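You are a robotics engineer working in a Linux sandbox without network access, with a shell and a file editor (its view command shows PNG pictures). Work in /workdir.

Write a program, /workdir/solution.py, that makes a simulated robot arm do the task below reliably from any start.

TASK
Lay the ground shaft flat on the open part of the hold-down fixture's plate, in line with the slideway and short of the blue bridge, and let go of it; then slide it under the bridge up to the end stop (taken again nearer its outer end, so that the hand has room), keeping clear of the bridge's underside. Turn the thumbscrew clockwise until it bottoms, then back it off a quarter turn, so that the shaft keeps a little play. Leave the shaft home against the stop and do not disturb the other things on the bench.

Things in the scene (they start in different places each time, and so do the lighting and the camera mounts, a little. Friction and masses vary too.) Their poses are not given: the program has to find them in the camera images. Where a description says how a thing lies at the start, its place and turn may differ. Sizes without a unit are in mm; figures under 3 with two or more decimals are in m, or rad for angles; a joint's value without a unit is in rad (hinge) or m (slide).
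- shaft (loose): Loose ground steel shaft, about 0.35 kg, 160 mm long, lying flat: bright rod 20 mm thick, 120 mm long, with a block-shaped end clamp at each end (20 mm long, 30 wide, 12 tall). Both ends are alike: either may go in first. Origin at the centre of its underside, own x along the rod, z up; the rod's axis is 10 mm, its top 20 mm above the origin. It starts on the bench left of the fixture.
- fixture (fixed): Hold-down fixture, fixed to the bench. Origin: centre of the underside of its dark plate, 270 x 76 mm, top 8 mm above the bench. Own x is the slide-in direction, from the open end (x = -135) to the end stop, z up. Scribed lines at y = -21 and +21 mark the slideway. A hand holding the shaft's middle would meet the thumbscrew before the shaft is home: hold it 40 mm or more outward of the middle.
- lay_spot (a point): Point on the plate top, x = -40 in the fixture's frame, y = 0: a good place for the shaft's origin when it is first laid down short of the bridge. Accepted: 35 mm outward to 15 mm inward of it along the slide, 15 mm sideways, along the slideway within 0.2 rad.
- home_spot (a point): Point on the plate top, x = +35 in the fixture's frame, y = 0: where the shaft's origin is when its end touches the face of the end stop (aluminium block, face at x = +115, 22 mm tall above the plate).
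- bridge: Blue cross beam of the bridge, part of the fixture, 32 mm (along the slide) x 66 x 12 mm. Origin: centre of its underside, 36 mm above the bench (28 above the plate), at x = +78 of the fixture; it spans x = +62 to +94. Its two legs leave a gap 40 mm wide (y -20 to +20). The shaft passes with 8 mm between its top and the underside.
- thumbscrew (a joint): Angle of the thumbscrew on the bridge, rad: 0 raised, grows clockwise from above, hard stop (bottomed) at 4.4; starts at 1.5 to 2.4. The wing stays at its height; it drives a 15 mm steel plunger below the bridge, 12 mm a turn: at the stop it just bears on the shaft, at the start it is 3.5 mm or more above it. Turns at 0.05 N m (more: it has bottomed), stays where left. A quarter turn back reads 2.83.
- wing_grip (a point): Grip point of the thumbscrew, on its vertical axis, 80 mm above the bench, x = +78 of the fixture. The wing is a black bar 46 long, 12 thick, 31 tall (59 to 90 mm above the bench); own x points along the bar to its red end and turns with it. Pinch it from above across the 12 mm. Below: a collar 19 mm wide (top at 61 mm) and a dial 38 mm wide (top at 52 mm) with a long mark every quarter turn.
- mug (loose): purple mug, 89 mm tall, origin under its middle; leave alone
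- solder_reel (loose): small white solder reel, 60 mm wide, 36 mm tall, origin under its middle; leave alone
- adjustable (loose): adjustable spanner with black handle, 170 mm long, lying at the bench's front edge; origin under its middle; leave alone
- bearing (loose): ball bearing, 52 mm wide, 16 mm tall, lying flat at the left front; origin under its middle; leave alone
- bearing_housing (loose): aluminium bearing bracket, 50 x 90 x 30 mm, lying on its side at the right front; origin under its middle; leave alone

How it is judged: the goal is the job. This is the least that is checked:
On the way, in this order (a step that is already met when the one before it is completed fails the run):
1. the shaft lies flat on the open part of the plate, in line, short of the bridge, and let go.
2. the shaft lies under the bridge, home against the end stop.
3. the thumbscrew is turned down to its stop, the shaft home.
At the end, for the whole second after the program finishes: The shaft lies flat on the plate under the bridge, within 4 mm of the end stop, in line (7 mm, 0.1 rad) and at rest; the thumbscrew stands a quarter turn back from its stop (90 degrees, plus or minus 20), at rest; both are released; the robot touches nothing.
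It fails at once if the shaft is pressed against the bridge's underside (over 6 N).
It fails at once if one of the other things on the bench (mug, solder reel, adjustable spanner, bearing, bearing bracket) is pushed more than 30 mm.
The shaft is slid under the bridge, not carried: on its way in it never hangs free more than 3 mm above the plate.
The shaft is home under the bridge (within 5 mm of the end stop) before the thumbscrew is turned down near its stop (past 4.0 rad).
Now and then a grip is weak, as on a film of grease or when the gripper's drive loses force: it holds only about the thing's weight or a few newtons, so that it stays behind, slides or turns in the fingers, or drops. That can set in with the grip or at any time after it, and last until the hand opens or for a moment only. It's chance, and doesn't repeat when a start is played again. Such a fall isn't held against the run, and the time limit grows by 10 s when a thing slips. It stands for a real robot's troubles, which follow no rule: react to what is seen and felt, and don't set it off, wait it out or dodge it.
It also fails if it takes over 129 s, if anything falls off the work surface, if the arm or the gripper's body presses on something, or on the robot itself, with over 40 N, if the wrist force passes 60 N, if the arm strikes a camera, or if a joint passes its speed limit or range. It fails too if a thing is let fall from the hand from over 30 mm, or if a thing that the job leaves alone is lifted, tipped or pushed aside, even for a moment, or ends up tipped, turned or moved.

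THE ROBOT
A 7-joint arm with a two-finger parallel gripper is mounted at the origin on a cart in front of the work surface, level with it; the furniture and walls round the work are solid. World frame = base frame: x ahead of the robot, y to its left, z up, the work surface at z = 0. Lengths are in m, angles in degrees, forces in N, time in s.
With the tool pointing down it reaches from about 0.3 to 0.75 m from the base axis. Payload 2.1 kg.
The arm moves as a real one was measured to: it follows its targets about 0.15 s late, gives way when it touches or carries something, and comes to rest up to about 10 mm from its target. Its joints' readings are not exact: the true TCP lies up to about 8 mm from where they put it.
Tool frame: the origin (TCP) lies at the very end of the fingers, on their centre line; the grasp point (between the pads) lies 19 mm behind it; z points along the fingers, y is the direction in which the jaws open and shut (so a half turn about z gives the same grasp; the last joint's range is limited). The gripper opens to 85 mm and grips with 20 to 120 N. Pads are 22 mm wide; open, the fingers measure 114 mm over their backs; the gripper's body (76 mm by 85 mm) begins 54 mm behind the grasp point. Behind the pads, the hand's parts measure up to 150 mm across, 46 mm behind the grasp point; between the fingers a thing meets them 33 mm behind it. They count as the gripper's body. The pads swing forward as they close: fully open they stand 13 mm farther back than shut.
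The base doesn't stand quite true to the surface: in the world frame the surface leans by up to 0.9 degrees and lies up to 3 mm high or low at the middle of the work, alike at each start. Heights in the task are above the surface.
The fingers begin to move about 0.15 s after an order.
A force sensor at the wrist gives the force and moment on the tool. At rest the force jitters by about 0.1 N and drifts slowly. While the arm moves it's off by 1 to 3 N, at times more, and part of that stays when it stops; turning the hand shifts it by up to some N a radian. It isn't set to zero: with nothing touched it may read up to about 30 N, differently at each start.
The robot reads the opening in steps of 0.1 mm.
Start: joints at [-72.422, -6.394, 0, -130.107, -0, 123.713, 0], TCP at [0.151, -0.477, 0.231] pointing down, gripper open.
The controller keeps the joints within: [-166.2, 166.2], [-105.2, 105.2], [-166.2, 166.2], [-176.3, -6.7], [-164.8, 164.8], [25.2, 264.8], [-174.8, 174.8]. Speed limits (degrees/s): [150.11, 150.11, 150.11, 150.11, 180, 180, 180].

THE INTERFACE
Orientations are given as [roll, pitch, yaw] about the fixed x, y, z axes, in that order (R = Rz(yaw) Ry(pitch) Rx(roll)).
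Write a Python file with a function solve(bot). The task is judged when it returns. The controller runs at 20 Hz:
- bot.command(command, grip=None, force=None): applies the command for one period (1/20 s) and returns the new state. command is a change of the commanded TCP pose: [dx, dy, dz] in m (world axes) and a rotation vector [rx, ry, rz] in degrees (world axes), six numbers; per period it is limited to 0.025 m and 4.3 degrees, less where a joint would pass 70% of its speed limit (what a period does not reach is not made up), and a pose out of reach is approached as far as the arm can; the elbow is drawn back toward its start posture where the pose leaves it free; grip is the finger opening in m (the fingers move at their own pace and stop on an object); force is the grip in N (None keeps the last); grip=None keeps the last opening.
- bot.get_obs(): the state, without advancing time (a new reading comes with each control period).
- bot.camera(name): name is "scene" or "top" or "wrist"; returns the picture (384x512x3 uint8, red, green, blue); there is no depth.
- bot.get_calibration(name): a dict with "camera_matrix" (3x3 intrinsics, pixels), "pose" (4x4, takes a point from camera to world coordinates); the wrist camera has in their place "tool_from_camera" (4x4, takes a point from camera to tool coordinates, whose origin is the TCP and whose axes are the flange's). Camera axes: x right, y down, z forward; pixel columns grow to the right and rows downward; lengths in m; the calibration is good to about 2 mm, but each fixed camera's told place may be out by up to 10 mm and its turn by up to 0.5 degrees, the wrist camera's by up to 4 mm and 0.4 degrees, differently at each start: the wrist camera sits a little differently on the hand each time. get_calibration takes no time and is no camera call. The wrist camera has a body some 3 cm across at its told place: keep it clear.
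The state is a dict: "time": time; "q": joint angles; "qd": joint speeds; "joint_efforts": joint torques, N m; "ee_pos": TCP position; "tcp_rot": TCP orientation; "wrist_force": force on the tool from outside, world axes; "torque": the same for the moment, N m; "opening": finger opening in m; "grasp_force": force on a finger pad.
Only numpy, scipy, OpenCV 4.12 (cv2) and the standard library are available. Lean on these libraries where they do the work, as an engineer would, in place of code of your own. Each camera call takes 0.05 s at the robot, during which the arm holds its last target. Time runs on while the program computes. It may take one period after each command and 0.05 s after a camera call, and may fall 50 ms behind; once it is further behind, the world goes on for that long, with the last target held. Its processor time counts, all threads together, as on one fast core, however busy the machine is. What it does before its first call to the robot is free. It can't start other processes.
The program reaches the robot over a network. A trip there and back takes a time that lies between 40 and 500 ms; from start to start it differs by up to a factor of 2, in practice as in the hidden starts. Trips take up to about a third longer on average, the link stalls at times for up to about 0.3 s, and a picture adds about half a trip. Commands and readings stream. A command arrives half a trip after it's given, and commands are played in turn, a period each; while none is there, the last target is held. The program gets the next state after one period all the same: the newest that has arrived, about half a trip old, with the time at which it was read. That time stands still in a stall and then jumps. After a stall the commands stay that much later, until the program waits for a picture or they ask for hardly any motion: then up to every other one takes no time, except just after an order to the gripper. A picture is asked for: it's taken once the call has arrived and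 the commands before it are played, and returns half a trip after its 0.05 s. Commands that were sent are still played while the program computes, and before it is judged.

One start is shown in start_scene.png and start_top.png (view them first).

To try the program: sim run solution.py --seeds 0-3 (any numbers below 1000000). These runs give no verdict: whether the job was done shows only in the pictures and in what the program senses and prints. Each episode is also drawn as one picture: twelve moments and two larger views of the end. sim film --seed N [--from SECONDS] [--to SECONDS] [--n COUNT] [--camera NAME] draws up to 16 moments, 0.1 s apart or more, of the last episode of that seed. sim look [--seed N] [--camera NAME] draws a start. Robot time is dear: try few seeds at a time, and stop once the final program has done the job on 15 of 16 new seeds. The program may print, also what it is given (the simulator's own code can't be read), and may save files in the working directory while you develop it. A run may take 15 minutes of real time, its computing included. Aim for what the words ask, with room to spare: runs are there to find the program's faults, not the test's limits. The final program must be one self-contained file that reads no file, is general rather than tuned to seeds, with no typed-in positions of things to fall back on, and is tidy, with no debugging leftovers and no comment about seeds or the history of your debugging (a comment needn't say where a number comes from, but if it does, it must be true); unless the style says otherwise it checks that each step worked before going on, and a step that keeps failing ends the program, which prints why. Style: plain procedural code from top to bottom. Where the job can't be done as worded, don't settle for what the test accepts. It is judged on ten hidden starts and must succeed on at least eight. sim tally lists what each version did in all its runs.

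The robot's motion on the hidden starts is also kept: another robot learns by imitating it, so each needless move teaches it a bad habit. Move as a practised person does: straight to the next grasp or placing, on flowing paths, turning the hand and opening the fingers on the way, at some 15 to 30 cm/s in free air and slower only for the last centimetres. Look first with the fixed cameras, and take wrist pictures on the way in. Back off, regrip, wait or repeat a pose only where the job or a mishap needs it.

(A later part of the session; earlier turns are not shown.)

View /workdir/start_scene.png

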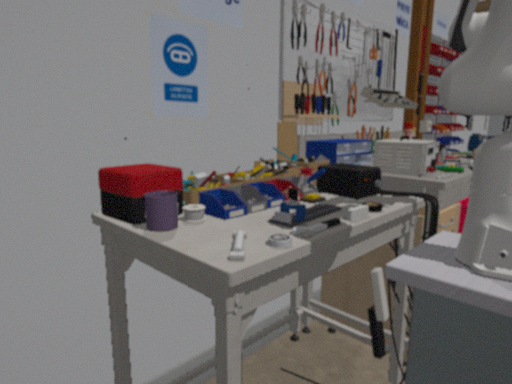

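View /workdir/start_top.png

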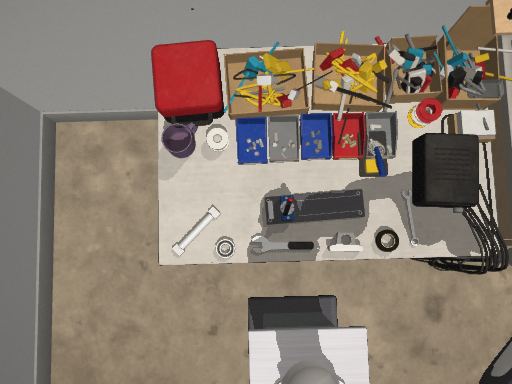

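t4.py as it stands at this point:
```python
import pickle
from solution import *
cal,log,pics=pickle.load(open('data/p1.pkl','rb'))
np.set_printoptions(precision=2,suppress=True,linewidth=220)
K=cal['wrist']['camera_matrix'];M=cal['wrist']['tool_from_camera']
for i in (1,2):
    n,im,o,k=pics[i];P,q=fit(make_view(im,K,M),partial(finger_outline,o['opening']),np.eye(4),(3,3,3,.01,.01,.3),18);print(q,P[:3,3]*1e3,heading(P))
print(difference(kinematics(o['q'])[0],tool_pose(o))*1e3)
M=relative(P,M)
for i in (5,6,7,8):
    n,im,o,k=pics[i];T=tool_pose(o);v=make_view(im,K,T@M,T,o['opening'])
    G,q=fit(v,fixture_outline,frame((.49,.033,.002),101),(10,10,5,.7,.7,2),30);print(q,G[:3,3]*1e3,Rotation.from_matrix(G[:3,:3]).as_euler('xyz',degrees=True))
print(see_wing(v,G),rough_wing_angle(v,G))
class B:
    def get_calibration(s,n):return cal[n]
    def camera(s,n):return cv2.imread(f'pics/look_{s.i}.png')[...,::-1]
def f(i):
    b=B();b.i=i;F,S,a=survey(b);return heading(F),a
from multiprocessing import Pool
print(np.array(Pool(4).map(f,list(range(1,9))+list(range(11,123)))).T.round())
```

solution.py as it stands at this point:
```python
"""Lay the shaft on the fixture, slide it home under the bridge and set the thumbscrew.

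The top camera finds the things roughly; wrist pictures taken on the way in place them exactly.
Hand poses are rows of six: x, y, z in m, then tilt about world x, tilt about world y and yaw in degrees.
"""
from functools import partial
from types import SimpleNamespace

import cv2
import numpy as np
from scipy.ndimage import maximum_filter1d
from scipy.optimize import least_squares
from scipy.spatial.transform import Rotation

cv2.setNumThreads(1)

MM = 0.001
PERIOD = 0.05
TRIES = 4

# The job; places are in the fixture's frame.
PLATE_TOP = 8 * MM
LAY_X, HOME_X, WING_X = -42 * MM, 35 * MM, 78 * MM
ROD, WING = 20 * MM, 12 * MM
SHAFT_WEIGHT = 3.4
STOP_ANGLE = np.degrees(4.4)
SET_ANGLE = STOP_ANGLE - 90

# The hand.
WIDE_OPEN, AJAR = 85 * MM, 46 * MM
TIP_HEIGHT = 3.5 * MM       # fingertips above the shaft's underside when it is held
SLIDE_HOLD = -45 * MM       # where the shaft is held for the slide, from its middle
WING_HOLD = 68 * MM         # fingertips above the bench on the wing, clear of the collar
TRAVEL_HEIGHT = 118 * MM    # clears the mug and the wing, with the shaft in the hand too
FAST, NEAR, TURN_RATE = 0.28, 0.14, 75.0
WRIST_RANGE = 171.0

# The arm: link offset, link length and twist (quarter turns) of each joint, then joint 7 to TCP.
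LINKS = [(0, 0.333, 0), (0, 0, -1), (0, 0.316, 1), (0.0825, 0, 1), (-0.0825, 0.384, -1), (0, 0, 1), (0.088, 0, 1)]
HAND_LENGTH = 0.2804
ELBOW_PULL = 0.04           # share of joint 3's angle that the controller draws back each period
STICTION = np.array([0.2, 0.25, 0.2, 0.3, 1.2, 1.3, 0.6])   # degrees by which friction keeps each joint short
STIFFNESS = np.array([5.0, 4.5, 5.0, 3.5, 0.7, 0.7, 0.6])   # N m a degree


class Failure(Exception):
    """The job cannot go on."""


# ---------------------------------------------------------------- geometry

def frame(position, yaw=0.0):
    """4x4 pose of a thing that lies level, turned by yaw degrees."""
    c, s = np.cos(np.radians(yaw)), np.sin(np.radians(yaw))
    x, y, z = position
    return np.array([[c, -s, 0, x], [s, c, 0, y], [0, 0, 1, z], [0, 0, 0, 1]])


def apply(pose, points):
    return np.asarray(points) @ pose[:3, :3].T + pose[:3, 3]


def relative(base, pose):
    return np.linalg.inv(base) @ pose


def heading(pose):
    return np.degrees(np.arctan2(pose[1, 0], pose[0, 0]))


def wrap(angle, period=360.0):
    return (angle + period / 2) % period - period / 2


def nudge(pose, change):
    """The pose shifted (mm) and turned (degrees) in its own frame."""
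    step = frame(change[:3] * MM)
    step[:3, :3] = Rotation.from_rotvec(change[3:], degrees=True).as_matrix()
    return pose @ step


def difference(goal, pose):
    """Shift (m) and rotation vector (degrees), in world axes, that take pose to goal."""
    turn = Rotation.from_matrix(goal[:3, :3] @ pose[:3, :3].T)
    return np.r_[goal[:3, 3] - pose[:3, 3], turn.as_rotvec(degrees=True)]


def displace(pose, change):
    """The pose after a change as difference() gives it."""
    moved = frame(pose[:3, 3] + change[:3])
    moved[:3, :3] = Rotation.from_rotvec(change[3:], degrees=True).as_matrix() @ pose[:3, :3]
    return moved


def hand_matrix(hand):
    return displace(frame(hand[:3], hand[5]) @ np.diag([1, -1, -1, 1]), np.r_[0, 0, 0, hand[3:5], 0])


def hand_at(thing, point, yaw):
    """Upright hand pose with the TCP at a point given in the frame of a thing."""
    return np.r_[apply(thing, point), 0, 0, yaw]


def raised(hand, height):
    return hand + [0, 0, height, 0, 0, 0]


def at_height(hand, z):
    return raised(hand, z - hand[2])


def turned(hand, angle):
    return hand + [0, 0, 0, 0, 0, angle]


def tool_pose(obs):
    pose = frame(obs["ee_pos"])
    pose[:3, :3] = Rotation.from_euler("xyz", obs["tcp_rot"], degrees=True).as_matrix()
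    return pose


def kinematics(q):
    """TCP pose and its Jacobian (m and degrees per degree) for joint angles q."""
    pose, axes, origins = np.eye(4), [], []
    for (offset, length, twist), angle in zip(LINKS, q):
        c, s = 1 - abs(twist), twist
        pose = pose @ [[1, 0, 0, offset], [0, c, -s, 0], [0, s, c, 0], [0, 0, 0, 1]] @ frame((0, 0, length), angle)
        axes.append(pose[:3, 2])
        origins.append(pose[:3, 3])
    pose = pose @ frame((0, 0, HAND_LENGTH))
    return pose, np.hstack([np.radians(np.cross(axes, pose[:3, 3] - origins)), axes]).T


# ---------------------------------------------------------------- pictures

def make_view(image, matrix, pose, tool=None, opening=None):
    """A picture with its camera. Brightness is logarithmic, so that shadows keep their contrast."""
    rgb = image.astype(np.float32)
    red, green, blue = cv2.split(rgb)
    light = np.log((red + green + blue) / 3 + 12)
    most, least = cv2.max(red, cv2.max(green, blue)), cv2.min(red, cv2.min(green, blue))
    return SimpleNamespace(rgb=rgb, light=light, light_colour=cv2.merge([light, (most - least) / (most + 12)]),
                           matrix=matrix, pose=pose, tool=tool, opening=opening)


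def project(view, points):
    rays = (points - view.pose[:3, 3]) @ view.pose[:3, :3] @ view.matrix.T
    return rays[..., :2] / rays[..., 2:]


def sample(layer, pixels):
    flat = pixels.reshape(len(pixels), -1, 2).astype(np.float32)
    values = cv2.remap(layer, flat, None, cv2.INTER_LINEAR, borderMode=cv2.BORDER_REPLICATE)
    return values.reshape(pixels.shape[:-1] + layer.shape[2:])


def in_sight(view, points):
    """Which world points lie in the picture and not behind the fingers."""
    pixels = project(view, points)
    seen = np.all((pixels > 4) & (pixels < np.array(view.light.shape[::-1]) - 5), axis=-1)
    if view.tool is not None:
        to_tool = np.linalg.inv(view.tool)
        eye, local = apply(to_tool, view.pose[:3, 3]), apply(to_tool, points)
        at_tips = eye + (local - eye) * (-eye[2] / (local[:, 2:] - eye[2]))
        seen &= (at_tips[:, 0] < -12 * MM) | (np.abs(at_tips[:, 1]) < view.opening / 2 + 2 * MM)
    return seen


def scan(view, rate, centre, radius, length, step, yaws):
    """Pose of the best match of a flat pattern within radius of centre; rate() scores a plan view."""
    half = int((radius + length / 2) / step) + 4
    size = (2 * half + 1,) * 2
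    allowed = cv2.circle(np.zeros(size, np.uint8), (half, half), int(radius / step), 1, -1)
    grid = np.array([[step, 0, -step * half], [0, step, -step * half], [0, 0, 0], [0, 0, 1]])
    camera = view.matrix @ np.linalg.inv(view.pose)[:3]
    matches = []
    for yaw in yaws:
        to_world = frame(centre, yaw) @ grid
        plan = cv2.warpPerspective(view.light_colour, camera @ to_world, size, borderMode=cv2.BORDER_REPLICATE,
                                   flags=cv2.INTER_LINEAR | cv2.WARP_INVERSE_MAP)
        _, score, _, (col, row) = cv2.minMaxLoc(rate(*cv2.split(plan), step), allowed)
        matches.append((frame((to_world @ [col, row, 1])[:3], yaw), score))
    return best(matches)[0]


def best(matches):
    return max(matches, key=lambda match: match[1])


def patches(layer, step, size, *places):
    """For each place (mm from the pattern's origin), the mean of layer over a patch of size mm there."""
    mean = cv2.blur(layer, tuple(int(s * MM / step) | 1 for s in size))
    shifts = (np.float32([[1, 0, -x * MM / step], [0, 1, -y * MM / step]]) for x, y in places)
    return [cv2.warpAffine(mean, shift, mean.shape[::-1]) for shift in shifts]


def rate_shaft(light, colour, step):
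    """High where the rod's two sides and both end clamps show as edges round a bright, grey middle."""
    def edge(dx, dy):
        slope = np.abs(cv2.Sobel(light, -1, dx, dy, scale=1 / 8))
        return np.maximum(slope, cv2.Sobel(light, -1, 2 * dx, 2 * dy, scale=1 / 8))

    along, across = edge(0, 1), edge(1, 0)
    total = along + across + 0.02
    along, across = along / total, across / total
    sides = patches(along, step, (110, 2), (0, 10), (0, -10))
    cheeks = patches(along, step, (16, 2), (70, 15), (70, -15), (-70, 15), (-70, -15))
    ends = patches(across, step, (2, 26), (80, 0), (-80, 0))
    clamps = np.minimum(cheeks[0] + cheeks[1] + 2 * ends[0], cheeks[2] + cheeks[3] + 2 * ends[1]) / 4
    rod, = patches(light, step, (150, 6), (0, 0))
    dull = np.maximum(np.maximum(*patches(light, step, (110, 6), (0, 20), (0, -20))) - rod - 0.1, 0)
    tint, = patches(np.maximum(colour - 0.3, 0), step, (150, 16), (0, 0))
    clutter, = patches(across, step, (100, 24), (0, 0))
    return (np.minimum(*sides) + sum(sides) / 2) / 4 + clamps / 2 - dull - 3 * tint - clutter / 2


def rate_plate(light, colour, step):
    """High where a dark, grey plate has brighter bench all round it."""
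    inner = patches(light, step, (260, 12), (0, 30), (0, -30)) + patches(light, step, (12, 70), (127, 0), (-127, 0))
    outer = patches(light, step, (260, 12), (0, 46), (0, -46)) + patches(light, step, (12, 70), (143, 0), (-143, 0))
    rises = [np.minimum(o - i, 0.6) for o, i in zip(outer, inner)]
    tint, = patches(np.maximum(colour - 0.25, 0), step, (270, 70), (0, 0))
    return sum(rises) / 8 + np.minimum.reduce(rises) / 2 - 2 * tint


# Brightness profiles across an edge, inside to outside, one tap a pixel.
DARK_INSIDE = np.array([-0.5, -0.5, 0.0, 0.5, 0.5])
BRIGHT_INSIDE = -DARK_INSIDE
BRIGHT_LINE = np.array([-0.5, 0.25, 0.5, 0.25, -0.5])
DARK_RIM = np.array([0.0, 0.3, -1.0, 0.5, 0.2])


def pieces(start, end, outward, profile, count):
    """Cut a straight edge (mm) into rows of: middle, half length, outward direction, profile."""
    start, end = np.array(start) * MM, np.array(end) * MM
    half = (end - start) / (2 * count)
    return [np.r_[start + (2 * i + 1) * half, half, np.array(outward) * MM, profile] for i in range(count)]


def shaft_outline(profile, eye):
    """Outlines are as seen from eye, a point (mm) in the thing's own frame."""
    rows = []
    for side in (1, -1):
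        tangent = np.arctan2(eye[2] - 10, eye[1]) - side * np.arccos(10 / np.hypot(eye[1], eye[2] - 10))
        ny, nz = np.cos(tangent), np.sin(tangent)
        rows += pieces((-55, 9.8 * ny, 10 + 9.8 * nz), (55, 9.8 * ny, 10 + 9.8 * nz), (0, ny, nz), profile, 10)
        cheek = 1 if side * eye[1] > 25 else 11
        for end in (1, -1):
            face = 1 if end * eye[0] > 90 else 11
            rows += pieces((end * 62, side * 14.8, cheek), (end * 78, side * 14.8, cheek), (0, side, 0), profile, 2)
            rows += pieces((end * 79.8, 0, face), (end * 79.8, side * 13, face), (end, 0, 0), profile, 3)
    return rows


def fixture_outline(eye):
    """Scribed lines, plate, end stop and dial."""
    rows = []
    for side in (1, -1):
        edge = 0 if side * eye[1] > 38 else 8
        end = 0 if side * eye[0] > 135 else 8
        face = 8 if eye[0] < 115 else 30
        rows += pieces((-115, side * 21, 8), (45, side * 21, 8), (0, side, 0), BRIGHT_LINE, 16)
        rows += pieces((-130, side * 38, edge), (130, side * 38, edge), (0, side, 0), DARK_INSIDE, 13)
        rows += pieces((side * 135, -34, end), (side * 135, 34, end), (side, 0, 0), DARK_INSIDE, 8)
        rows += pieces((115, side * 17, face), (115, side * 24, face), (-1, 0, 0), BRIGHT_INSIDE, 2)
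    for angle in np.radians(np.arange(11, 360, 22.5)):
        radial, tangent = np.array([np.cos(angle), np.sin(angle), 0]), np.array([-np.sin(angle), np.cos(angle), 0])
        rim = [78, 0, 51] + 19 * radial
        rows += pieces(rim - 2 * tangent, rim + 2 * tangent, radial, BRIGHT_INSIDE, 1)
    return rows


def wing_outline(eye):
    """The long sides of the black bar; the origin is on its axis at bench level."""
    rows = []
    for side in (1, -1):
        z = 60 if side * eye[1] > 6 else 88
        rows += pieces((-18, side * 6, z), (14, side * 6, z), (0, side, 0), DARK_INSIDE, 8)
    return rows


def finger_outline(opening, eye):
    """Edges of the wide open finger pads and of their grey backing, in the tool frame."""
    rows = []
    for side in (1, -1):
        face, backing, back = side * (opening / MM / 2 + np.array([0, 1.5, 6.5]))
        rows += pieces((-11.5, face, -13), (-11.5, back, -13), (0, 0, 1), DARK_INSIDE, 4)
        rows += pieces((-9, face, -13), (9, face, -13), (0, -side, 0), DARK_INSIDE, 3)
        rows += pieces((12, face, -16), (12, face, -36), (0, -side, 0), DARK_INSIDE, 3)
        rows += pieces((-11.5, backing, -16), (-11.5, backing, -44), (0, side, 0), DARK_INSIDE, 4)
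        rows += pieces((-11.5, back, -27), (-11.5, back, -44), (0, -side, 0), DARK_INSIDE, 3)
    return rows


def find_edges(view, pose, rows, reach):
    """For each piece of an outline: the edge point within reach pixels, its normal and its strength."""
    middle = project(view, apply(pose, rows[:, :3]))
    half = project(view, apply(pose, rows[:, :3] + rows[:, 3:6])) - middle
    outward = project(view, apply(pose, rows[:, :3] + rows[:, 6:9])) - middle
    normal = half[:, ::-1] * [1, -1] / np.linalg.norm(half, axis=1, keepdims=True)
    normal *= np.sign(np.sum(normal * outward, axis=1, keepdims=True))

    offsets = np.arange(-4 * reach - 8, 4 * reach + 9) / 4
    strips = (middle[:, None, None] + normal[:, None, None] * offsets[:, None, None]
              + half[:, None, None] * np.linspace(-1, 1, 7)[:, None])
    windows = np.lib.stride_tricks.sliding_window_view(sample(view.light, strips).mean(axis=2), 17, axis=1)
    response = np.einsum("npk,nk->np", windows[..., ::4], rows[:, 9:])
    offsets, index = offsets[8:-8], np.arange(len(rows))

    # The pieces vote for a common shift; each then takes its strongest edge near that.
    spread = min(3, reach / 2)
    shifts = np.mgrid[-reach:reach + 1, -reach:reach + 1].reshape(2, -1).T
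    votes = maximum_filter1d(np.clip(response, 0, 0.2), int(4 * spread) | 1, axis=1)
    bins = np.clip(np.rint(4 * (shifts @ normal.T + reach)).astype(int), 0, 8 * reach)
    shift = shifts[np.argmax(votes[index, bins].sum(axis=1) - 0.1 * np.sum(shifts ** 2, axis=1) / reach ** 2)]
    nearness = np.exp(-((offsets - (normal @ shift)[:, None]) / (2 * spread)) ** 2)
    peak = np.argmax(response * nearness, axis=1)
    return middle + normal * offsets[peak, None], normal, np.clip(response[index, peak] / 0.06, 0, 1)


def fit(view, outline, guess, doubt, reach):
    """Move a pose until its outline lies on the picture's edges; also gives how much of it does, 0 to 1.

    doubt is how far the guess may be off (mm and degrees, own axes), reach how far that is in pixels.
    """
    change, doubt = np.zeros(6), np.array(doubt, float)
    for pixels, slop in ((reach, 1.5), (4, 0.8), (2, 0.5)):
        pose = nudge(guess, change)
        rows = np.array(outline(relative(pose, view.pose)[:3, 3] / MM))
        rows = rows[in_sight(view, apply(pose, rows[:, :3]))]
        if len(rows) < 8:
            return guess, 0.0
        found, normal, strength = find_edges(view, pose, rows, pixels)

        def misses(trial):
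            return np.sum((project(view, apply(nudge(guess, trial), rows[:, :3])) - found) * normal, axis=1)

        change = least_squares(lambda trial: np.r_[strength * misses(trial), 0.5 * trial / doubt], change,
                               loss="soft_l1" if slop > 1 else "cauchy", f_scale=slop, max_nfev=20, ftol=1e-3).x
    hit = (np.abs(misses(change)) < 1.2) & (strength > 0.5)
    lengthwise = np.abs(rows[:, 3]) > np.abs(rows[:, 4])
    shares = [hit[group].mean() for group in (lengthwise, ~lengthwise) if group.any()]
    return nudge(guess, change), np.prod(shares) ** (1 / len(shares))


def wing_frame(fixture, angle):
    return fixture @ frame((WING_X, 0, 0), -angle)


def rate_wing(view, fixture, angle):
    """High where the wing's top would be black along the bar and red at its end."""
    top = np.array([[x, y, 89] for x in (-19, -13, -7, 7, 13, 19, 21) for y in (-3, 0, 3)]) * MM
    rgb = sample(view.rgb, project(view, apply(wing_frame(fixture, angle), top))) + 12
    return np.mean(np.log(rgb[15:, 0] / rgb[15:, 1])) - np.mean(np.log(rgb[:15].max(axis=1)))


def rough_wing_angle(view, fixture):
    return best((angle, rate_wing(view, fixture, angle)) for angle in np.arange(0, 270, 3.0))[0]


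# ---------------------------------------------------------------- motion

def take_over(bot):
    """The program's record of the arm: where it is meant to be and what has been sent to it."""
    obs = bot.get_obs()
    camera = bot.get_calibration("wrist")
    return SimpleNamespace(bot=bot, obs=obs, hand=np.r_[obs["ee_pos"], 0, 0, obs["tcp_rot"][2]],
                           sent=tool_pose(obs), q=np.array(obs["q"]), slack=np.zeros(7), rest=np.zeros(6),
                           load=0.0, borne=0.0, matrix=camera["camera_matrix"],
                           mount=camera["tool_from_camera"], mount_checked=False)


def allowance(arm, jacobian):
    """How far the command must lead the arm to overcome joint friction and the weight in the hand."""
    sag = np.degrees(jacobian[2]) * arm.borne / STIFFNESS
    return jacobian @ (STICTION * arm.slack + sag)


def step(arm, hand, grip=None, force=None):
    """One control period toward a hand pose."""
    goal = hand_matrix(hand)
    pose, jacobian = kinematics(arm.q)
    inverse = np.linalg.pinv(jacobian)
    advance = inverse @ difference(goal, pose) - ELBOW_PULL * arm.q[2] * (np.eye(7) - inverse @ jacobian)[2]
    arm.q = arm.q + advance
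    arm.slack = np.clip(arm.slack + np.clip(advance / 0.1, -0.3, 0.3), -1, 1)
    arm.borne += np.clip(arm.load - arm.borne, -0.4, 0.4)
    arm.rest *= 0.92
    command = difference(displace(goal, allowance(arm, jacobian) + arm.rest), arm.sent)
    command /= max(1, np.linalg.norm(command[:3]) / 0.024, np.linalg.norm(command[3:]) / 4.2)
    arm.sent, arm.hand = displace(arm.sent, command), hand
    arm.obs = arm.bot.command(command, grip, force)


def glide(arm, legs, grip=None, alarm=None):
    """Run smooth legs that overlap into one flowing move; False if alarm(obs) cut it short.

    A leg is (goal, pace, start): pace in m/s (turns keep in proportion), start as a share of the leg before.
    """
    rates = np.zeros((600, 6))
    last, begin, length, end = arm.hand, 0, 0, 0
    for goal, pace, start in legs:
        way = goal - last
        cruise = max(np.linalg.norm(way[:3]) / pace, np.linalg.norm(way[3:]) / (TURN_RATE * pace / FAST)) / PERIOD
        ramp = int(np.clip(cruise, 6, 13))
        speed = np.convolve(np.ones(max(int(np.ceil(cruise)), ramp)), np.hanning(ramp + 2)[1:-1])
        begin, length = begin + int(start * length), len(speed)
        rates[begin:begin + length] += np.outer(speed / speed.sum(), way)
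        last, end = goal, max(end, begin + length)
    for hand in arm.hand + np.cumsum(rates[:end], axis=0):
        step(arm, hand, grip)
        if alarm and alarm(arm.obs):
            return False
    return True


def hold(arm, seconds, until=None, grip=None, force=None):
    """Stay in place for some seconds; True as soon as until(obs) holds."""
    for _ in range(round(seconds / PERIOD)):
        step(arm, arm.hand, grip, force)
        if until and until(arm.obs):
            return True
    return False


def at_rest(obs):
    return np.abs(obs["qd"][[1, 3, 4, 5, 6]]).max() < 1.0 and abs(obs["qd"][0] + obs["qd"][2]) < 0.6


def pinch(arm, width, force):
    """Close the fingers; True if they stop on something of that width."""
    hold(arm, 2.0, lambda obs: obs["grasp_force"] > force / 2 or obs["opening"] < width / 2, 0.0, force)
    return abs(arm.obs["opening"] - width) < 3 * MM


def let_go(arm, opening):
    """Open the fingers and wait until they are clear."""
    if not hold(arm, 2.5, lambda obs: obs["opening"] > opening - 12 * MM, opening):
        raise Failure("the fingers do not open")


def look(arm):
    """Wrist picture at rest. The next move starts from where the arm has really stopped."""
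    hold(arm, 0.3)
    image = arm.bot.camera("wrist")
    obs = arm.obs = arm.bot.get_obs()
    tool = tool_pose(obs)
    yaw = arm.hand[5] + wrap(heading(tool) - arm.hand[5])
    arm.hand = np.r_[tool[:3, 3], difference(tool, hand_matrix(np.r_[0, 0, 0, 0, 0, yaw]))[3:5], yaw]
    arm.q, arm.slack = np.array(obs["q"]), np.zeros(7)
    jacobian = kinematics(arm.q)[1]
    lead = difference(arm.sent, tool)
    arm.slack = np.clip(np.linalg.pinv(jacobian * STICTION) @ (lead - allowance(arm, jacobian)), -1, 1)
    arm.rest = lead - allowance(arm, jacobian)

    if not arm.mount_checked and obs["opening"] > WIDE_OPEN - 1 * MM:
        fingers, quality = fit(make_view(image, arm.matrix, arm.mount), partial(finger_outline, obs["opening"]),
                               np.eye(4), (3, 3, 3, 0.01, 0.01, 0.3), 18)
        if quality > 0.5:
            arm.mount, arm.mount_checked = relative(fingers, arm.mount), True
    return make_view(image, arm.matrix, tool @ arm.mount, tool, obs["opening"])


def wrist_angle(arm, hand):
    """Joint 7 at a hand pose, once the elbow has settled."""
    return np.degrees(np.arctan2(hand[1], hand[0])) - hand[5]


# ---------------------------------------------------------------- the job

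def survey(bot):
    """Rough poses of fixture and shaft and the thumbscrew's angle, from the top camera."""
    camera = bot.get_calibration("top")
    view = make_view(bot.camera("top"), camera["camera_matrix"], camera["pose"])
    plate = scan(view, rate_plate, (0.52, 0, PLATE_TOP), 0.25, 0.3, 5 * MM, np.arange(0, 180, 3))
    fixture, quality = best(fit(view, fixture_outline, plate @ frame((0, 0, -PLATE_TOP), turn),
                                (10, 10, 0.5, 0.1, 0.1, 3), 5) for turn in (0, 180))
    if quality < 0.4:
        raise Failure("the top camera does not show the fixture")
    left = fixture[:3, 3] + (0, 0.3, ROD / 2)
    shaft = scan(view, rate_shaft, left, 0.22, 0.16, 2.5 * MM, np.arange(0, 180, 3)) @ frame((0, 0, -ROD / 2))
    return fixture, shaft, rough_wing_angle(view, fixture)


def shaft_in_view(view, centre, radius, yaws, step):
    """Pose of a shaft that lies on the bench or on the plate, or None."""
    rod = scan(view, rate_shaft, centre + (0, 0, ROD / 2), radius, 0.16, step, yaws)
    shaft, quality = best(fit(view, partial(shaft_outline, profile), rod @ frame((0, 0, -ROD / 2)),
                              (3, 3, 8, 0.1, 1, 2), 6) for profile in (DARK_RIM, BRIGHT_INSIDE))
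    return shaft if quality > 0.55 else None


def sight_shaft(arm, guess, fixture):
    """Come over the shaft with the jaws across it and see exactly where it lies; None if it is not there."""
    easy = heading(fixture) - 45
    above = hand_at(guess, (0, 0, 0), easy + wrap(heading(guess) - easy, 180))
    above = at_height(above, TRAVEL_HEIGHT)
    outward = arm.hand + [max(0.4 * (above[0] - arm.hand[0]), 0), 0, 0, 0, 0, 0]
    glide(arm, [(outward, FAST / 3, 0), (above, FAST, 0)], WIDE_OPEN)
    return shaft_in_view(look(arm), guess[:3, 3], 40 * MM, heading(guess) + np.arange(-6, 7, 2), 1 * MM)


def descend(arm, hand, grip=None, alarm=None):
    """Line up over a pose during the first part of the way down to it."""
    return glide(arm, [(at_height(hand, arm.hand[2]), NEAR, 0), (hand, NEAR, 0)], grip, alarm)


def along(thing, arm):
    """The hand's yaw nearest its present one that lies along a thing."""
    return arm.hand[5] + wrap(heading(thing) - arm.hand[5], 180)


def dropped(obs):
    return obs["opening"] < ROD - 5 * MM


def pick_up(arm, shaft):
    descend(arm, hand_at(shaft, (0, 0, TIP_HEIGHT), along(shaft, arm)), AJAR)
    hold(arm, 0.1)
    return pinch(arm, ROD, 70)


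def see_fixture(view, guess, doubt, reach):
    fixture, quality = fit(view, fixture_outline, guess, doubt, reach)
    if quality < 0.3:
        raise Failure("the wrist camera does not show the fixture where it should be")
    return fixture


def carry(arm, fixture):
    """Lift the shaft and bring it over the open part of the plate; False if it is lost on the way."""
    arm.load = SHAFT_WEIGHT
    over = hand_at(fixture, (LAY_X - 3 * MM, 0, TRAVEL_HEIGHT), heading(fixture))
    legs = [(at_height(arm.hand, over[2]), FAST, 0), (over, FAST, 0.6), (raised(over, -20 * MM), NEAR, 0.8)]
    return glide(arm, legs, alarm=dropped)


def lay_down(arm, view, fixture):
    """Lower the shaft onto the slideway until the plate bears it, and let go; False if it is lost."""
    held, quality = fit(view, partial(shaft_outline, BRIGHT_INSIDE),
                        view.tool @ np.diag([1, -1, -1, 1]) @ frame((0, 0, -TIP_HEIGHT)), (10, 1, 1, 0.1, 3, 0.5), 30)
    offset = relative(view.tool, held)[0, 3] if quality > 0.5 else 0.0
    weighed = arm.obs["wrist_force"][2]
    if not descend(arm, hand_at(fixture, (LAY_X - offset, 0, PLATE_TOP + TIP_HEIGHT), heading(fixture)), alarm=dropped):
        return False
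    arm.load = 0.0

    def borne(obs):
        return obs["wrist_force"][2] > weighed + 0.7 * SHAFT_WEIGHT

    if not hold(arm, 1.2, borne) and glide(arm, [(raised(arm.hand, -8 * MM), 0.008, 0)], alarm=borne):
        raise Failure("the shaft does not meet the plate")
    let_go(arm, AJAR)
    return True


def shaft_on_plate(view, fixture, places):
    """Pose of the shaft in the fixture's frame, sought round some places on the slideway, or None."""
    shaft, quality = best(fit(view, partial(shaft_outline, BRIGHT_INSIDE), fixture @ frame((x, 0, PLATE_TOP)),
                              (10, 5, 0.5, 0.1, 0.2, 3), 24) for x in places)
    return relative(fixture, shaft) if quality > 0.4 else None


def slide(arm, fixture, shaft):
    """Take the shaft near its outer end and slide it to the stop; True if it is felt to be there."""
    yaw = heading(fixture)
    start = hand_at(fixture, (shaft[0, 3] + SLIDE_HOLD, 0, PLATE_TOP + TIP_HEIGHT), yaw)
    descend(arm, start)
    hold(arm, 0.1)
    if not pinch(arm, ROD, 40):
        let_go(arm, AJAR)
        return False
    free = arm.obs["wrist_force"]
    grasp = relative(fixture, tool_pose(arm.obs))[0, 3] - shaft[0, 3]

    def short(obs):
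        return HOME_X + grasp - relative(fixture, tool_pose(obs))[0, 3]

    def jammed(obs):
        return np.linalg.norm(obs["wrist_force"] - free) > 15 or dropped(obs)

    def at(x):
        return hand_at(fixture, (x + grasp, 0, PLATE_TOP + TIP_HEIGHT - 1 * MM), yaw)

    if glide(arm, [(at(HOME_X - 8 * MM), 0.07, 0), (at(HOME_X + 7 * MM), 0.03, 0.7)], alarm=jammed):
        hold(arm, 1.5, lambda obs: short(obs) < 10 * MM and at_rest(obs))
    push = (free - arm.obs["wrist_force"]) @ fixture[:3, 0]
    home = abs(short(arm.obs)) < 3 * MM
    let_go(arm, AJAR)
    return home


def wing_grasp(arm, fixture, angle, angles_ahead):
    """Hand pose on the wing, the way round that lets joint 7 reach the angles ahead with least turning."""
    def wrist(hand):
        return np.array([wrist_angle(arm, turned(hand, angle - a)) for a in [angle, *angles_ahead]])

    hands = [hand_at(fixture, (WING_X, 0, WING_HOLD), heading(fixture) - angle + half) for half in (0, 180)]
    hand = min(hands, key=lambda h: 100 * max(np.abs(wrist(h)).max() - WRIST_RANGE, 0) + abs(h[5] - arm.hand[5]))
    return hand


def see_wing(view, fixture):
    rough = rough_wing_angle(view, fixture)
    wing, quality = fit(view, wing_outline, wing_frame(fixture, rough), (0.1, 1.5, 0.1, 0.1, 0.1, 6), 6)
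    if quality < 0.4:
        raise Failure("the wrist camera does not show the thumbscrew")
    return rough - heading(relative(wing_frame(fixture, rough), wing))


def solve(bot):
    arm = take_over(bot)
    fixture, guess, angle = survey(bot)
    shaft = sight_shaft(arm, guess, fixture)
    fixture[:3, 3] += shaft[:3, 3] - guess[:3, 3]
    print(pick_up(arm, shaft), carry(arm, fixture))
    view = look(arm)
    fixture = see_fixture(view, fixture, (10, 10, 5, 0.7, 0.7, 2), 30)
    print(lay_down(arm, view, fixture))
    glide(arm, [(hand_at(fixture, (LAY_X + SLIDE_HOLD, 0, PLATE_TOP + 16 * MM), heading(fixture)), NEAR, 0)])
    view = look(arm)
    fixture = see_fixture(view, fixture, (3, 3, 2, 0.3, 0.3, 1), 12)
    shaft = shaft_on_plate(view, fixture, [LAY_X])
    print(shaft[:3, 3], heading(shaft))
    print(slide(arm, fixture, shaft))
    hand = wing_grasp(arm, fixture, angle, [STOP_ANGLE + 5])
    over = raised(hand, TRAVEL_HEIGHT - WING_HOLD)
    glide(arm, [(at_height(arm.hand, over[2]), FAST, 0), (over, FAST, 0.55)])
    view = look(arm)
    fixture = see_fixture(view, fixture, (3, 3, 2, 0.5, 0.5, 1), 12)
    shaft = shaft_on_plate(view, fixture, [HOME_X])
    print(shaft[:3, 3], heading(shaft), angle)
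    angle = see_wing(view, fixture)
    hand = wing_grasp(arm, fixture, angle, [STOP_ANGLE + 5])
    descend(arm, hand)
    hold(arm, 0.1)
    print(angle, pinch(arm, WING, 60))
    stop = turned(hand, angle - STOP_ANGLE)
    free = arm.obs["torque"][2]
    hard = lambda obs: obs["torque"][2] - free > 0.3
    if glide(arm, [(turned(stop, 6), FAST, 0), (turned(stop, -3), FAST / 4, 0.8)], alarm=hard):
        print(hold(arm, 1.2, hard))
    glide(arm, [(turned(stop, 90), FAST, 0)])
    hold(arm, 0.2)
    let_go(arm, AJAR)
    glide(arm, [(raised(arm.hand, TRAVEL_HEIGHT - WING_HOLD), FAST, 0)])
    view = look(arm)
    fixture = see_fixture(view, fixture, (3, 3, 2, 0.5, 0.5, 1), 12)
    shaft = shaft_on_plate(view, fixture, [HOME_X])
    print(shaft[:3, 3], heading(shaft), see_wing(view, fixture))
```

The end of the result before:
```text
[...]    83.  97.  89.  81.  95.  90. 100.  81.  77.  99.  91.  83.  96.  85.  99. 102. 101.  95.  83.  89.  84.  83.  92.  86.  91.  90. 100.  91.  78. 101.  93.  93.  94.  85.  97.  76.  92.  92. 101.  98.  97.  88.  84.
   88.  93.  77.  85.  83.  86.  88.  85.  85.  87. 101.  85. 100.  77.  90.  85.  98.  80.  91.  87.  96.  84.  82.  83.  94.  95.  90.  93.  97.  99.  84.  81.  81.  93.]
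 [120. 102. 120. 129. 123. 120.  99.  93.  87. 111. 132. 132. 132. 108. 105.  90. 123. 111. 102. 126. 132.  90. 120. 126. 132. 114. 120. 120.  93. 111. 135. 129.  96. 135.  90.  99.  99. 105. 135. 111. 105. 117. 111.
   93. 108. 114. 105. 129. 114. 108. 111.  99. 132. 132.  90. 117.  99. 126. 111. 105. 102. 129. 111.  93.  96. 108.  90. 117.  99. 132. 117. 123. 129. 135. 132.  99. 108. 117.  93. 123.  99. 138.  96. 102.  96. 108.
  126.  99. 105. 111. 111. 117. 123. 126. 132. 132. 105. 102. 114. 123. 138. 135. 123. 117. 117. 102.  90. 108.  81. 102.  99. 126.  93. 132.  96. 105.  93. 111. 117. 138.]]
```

```bash
cd /workdir; cat > t4.py <<'E'
import pickle
from solution import *
import solution as S
cal,log,pics=pickle.load(open('data/p1.pkl','rb'))
np.set_printoptions(precision=2,suppress=True,linewidth=220)
K=cal['wrist']['camera_matrix'];M=cal['wrist']['tool_from_camera']
fe=S.find_edges;rec=[]
def f2(v,p,rows,r):
    a=fe(v,p,rows,r);rec.append((project(v,apply(p,rows[:,:3])),a));return a
S.find_edges=f2
out=[]
def show(im,sl):
    row=[]
    for m,(f,n,s) in rec:
        b=cv2.resize((255*(im[...,::-1]/255.)**.6).astype('uint8'),None,fx=3,fy=3)
        for a,c,w in zip(m,f,s):
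            cv2.line(b,tuple((a*3+1.5).astype(int)),tuple((c*3+1.5).astype(int)),(0,255,0));cv2.circle(b,tuple((c*3+1.5).astype(int)),2,(0,0,255) if w>.5 else (255,0,0),-1)
        row.append(b[sl])
    rec.clear();out.append(np.vstack([row[0],row[2]]))
for i in (1,2):
    n,im,o,k=pics[i];P,q=fit(make_view(im,K,M),partial(finger_outline,o['opening']),np.eye(4),(3,3,3,.01,.01,.3),18);print(q,P[:3,3]*1e3,heading(P));show(im,np.s_[750:,:1400])
n,im,o,k=pics[5];T=tool_pose(o);v=make_view(im,K,T@relative(P,M),T,o['opening'])
G,q=fit(v,fixture_outline,frame((.49,.033,.002),101),(10,10,5,.7,.7,2),30);show(im,np.s_[:804,400:900])
cv2.imwrite('m.png',np.hstack([np.vstack(out[:2]),out[2]]))
E
python3 t4.py
```

View /workdir/m.png

```text
0.6267831705280087 [ 1.4   2.19 -3.38] -1.5926391490099072
0.7237468644557459 [ 2.04  1.39 -3.17] 1.0410908505010246
```

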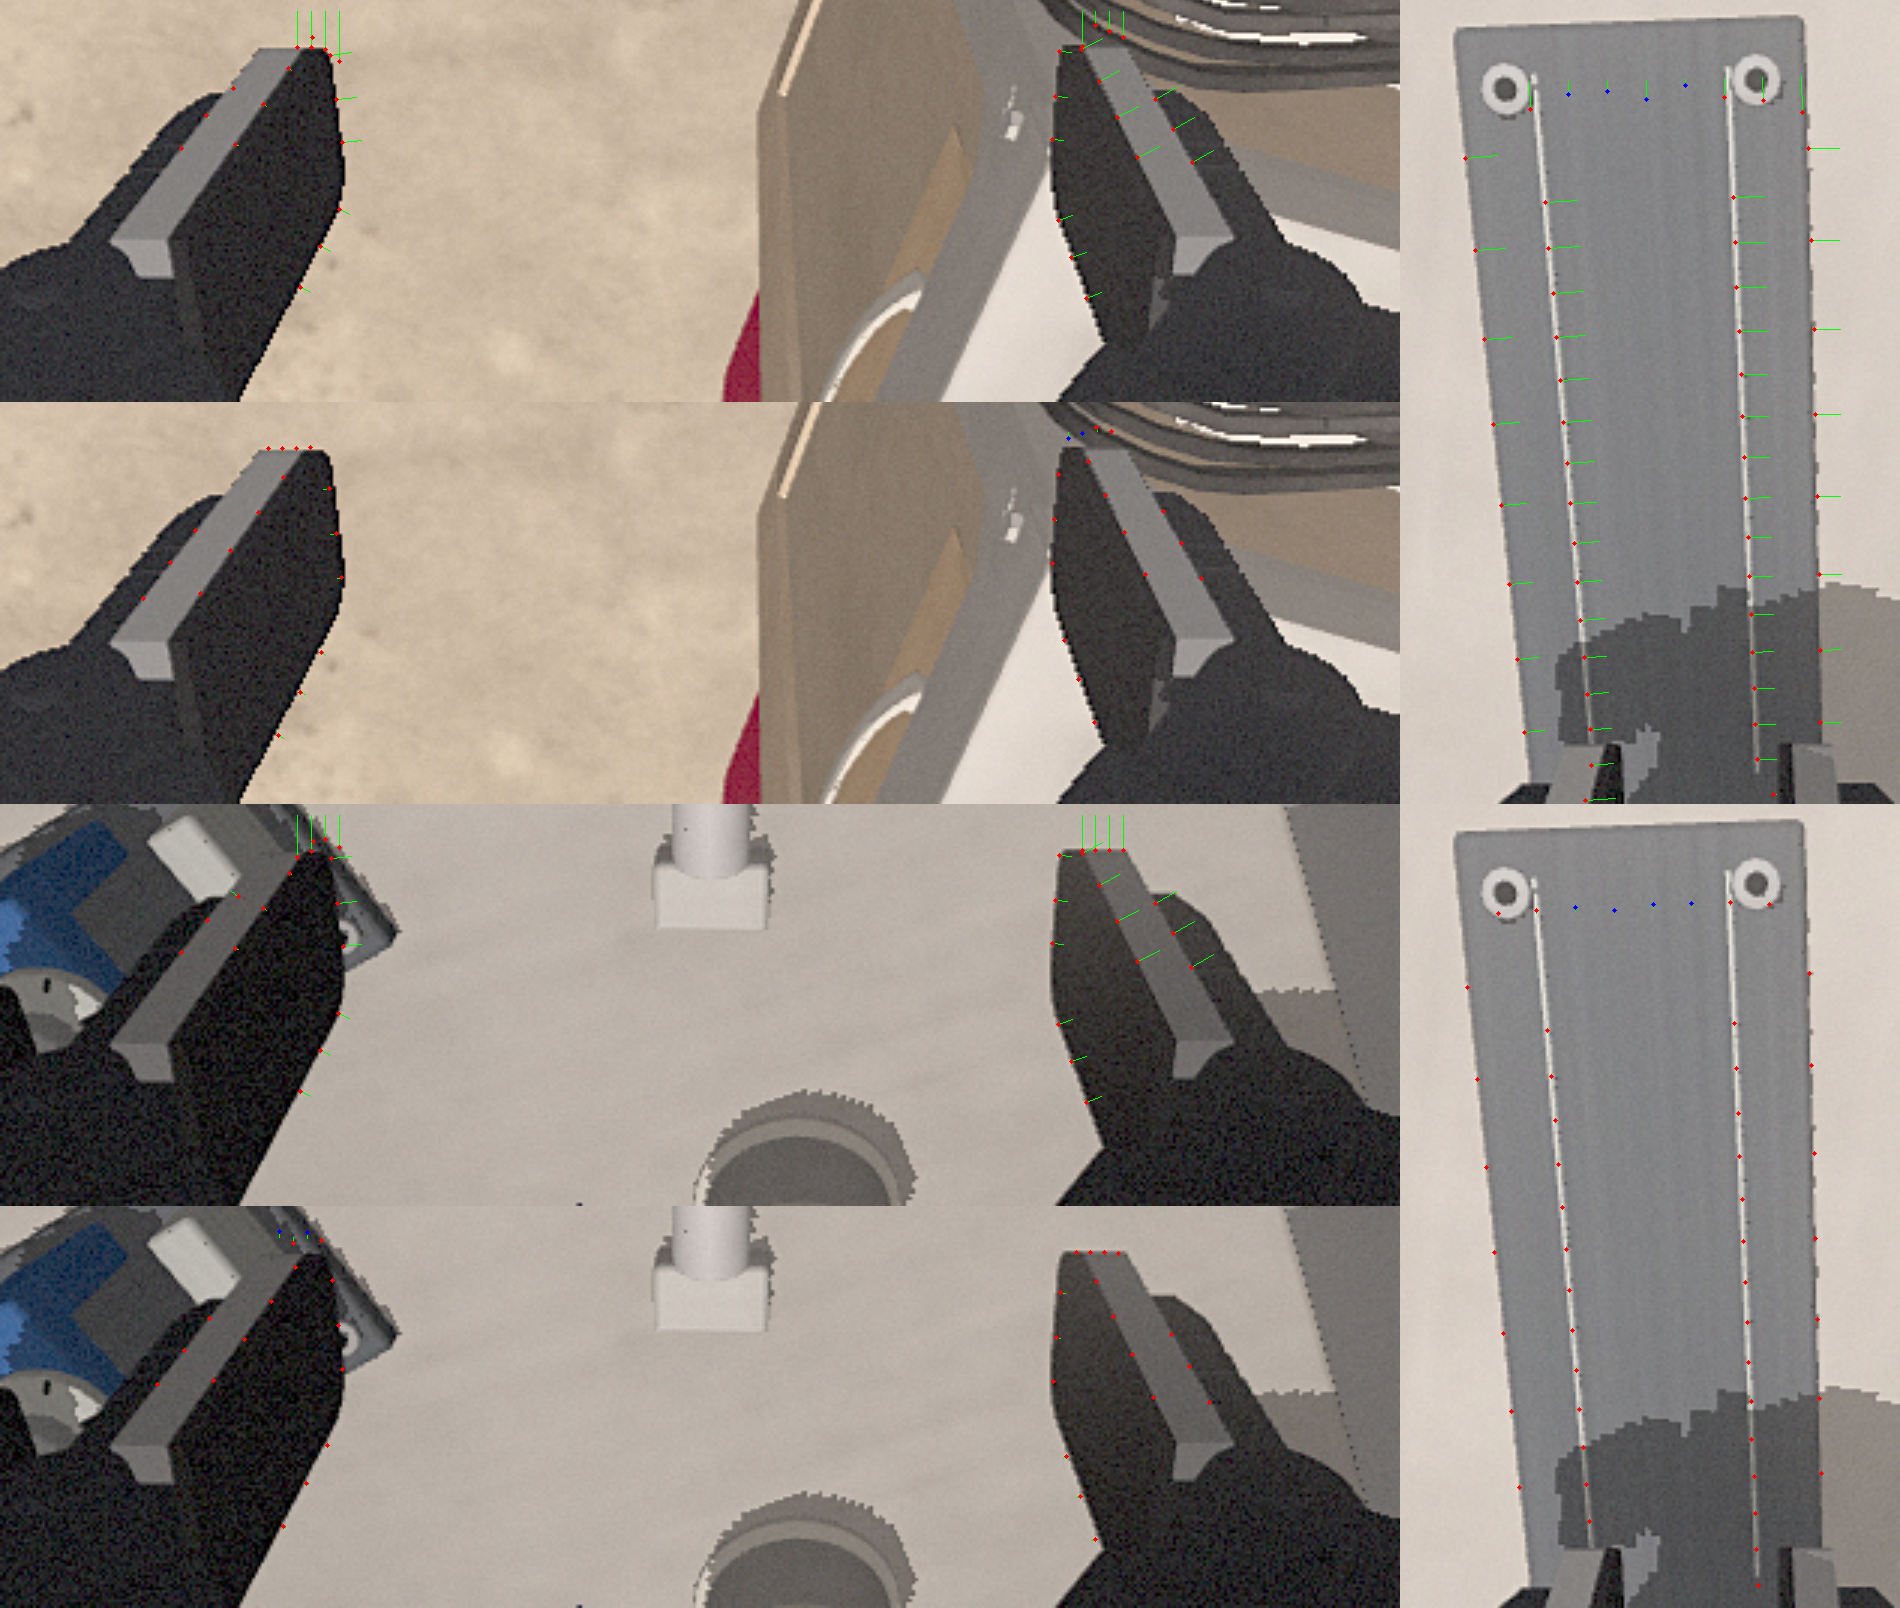

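```bash
cd /workdir; python3 - <<'E'
s=open('solution.py').read()
a=s.index('    # The pieces vote');b=s.index('def fit(')
s=s[:a]+'''    # The pieces vote for a common shift in the thing's own x and y; each then takes its best edge near that.
    gain = np.array([np.sum((project(view, apply(pose, rows[:, :3] + axis * MM)) - middle) * normal, axis=1)
                     for axis in np.eye(3)[:2]])
    shifts = np.mgrid[-reach:reach + 1, -reach:reach + 1].reshape(2, -1).T
    expected = np.clip(shifts @ gain / np.abs(gain).max(), -reach, reach)
    spread = min(3, reach / 3)
    votes = maximum_filter1d(np.clip(response, 0, 0.2), int(8 * spread) | 1, axis=1) + np.clip(response, 0, 0.2) / 2
    tally = votes[index, np.rint(4 * (expected + reach)).astype(int)].sum(axis=1)
    winner = expected[np.argmax(tally - 0.1 * np.sum(shifts ** 2, axis=1) / reach ** 2)]
    peak = np.argmax(response * np.exp(-((offsets - winner[:, None]) / (2 * spread)) ** 2), axis=1)
    return middle + normal * offsets[peak, None], normal, np.clip(response[index, peak] / 0.06, 0, 1)


'''+s[b:]
a=s.index('        change = least_squares');b=s.index('    hit = ')
s=s[:a]+'''        def cost(trial):
            """The guess pulls like a spring, an edge ever less the farther off it is."""
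            return np.r_[strength * slop * np.arctan(misses(trial) / slop), 0.5 * trial / doubt]

        change = least_squares(cost, change, method="lm", max_nfev=150, ftol=1e-4).x
'''+s[b:]
s=s.replace("((reach, 1.5), (4, 0.8), (2, 0.5))","((reach, reach / 2), (6, 1.5), (3, 0.6))")
open('solution.py','w').write(s)
E
cat > t5.py <<'E'
import pickle
from solution import *
cal,log,pics=pickle.load(open('data/p1.pkl','rb'))
np.set_printoptions(precision=2,suppress=True,linewidth=220)
K=cal['wrist']['camera_matrix'];M=cal['wrist']['tool_from_camera']
def rowsf(op,side,p,zt):
    xf,f,b1,b2=p;face,backing,back=side*(op*500+np.array([f,b1,b2]));r=[]
    r+=pieces((-11,face+side*.7,zt),(-11,back-side*.7,zt),(0,0,1),DARK_INSIDE,3)
    r+=pieces((-8,face,zt),(8,face,zt),(0,-side,0),DARK_INSIDE,3)
    r+=pieces((xf,face,zt-3),(xf,face,zt-20),(0,-side,0),DARK_INSIDE,3)
    r+=pieces((-11,backing,zt-3),(-11,backing,zt-31),(0,side,0),DARK_INSIDE,4)
    r+=pieces((-11,back,zt-14),(-11,back,zt-31),(0,-side,0),DARK_INSIDE,3)
    return r
use=[(1,1,0),(2,-1,0),(3,1,1),(3,-1,1),(4,1,1),(4,-1,1),(8,-1,2)]
x=np.array([2,1.4,-3.3,0,0,0,12,0,1.5,6.5,-3,-1.5])
for it in range(4):
    def R(x,u): return np.array(rowsf(pics[u[0]][2]['opening'],u[1],x[6:10],[-13,*x[10:]][u[2]]))
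    V=[make_view(pics[u[0]][1],K,M) for u in use]
    E=[find_edges(v,nudge(np.eye(4),x[:6]),R(x,u),5 if it<2 else 3) for v,u in zip(V,use)]
    f=lambda x:np.r_[np.concatenate([np.sum((project(v,apply(nudge(np.eye(4),x[:6]),R(x,u)[:,:3]))-e[0])*e[1],1)*e[2] for v,u,e in zip(V,use,E)]),x[3:6]*1]
    x=least_squares(f,x,loss='soft_l1',f_scale=.3).x;print(x)
print(f(x)[:-3].reshape(len(use),-1))
E
python3 t5.py
```

```text
[ 2.67  1.72 -2.91  0.26  0.74 -0.27  9.9  -0.07  1.95  7.02 -2.63 -1.21]
[ 2.57  1.72 -3.21  0.34  0.79 -0.4   9.42 -0.21  1.94  7.01 -2.63 -1.46]
[ 2.47  1.7  -3.27  0.36  0.73 -0.43  9.34 -0.25  1.92  6.98 -2.81 -1.71]
[ 2.62  1.72 -3.08  0.37  0.84 -0.46  9.34 -0.22  1.96  7.03 -2.81 -1.61]
[[ 0.22  0.21 -0.04 -0.65 -0.66 -0.42 -0.19 -0.2  -0.22 -0.57 -0.3  -0.27  0.01  0.53  0.25  0.23]
 [ 0.31  0.31  0.31 -0.38 -0.4  -0.16 -0.21 -0.22  0.02 -0.31 -0.04 -0.02 -0.25  0.26  0.24 -0.03]
 [ 0.16 -0.09 -0.09  0.    0.    0.    0.27  0.01 -0.01 -0.27  0.    0.02  0.3  -0.02 -0.03 -0.31]
 [-0.04 -0.03 -0.03  0.03  0.02  0.01  0.25  0.25  0.24  0.23 -0.01 -0.    0.01 -0.26 -0.02 -0.03]
 [ 0.16  0.16 -0.09  0.    0.    0.    0.27  0.01 -0.01 -0.27  0.    0.02  0.3   0.23 -0.03 -0.06]
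 [-0.04 -0.03 -0.03  0.03  0.02  0.01  0.25  0.25  0.24  0.23 -0.01 -0.    0.01 -0.01 -0.02 -0.03]
 [ 0.07  0.08 -0.17  0.28 -0.23  0.01  0.24  0.24  0.23  0.25  0.25  0.26  0.02 -0.27 -0.28 -0.04]]
```

```bash
cd /workdir; python3 - <<'E'
s=open('solution.py').read()
a=s.index('        face, backing, back = side');b=s.index('    return rows\n\n\ndef find_edges')
s=s[:a]+'''        face, backing, back = side * (opening / MM / 2 + np.array([-0.3, 2, 7]))
        rows += pieces((-11, backing, -13), (-11, back - side, -13), (0, 0, 1), DARK_INSIDE, 3)
        rows += pieces((-8, face, -13), (8, face, -13), (0, -side, 0), DARK_INSIDE, 3)
        rows += pieces((9.3, face, -16), (9.3, face, -34), (0, -side, 0), DARK_INSIDE, 3)
        rows += pieces((-11, backing, -16), (-11, backing, -44), (0, side, 0), DARK_INSIDE, 4)
        rows += pieces((-11, back, -27), (-11, back, -44), (0, -side, 0), DARK_INSIDE, 3)
'''+s[b:]
open('solution.py','w').write(s)
E
cat > t4.py <<'E'
import pickle,time
from solution import *
cal,log,pics=pickle.load(open('data/p1.pkl','rb'))
np.set_printoptions(precision=2,suppress=True,linewidth=220)
K=cal['wrist']['camera_matrix'];M=cal['wrist']['tool_from_camera']
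for i in (1,2):
    n,im,o,k=pics[i];P,q=fit(make_view(im,K,M),partial(finger_outline,o['opening']),np.eye(4),(3,3,3,.01,.01,.3),18);print(q,P[:3,3]*1e3,heading(P))
M=relative(P,M)
for i in (5,6,7,8):
    n,im,o,k=pics[i];T=tool_pose(o);v=make_view(im,K,T@M,T,o['opening']);t=time.time()
    G,q=fit(v,fixture_outline,frame((.49,.033,.002),101),(10,10,5,.7,.7,2),30);print(q,G[:3,3]*1e3,Rotation.from_matrix(G[:3,:3]).as_euler('xyz',degrees=True),time.time()-t)
print(see_wing(v,G),rough_wing_angle(v,G))
E
python3 t4.py; cat solution.py wrap.py > dev.py; sim run dev.py --seeds 1
```

```text
0.9198662110077999 [ 1.9   1.84 -2.58] -0.3267417405091995
0.9805806756909202 [ 2.15  1.64 -2.76] 0.2834707943216841
0.8717797887081347 [497.8   22.34   3.07] [ -0.44   0.8  101.02] 0.025645732879638672
0.7071067811865476 [493.87  41.15   3.82] [  0.48  -0.05 101.14] 0.013688802719116211
0.759350316537635 [497.58  23.01   3.65] [ -0.15   0.28 101.11] 0.017700672149658203
0.9367769320431429 [497.21  24.61   3.31] [ -0.36   0.09 101.27] 0.01936483383178711
114.43717189452131 111.0
seed 1: ran (34.16 s, 0.89 s of it while the program computed)
  peaks (forces smoothed over 0.04 s; joint_speed as a share of its limit): {'wrist_N': 34.1, 'joint_speed': 0.54}
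  printed:
    True True
    True
    [-0.0426 -0.0068  0.0081] 0.21347497270974694
    False
    [ 0.021  -0.0083  0.0079] -0.6177575389311205 114.0
    114.22335866443933 True
    True
    [ 0.0301 -0.0082  0.0079] 0.5398707437086817 163.1475968971808
    tag 42177
seed 1 drawn, picture: /workdir/pics/film_3_1.png
1 run
```

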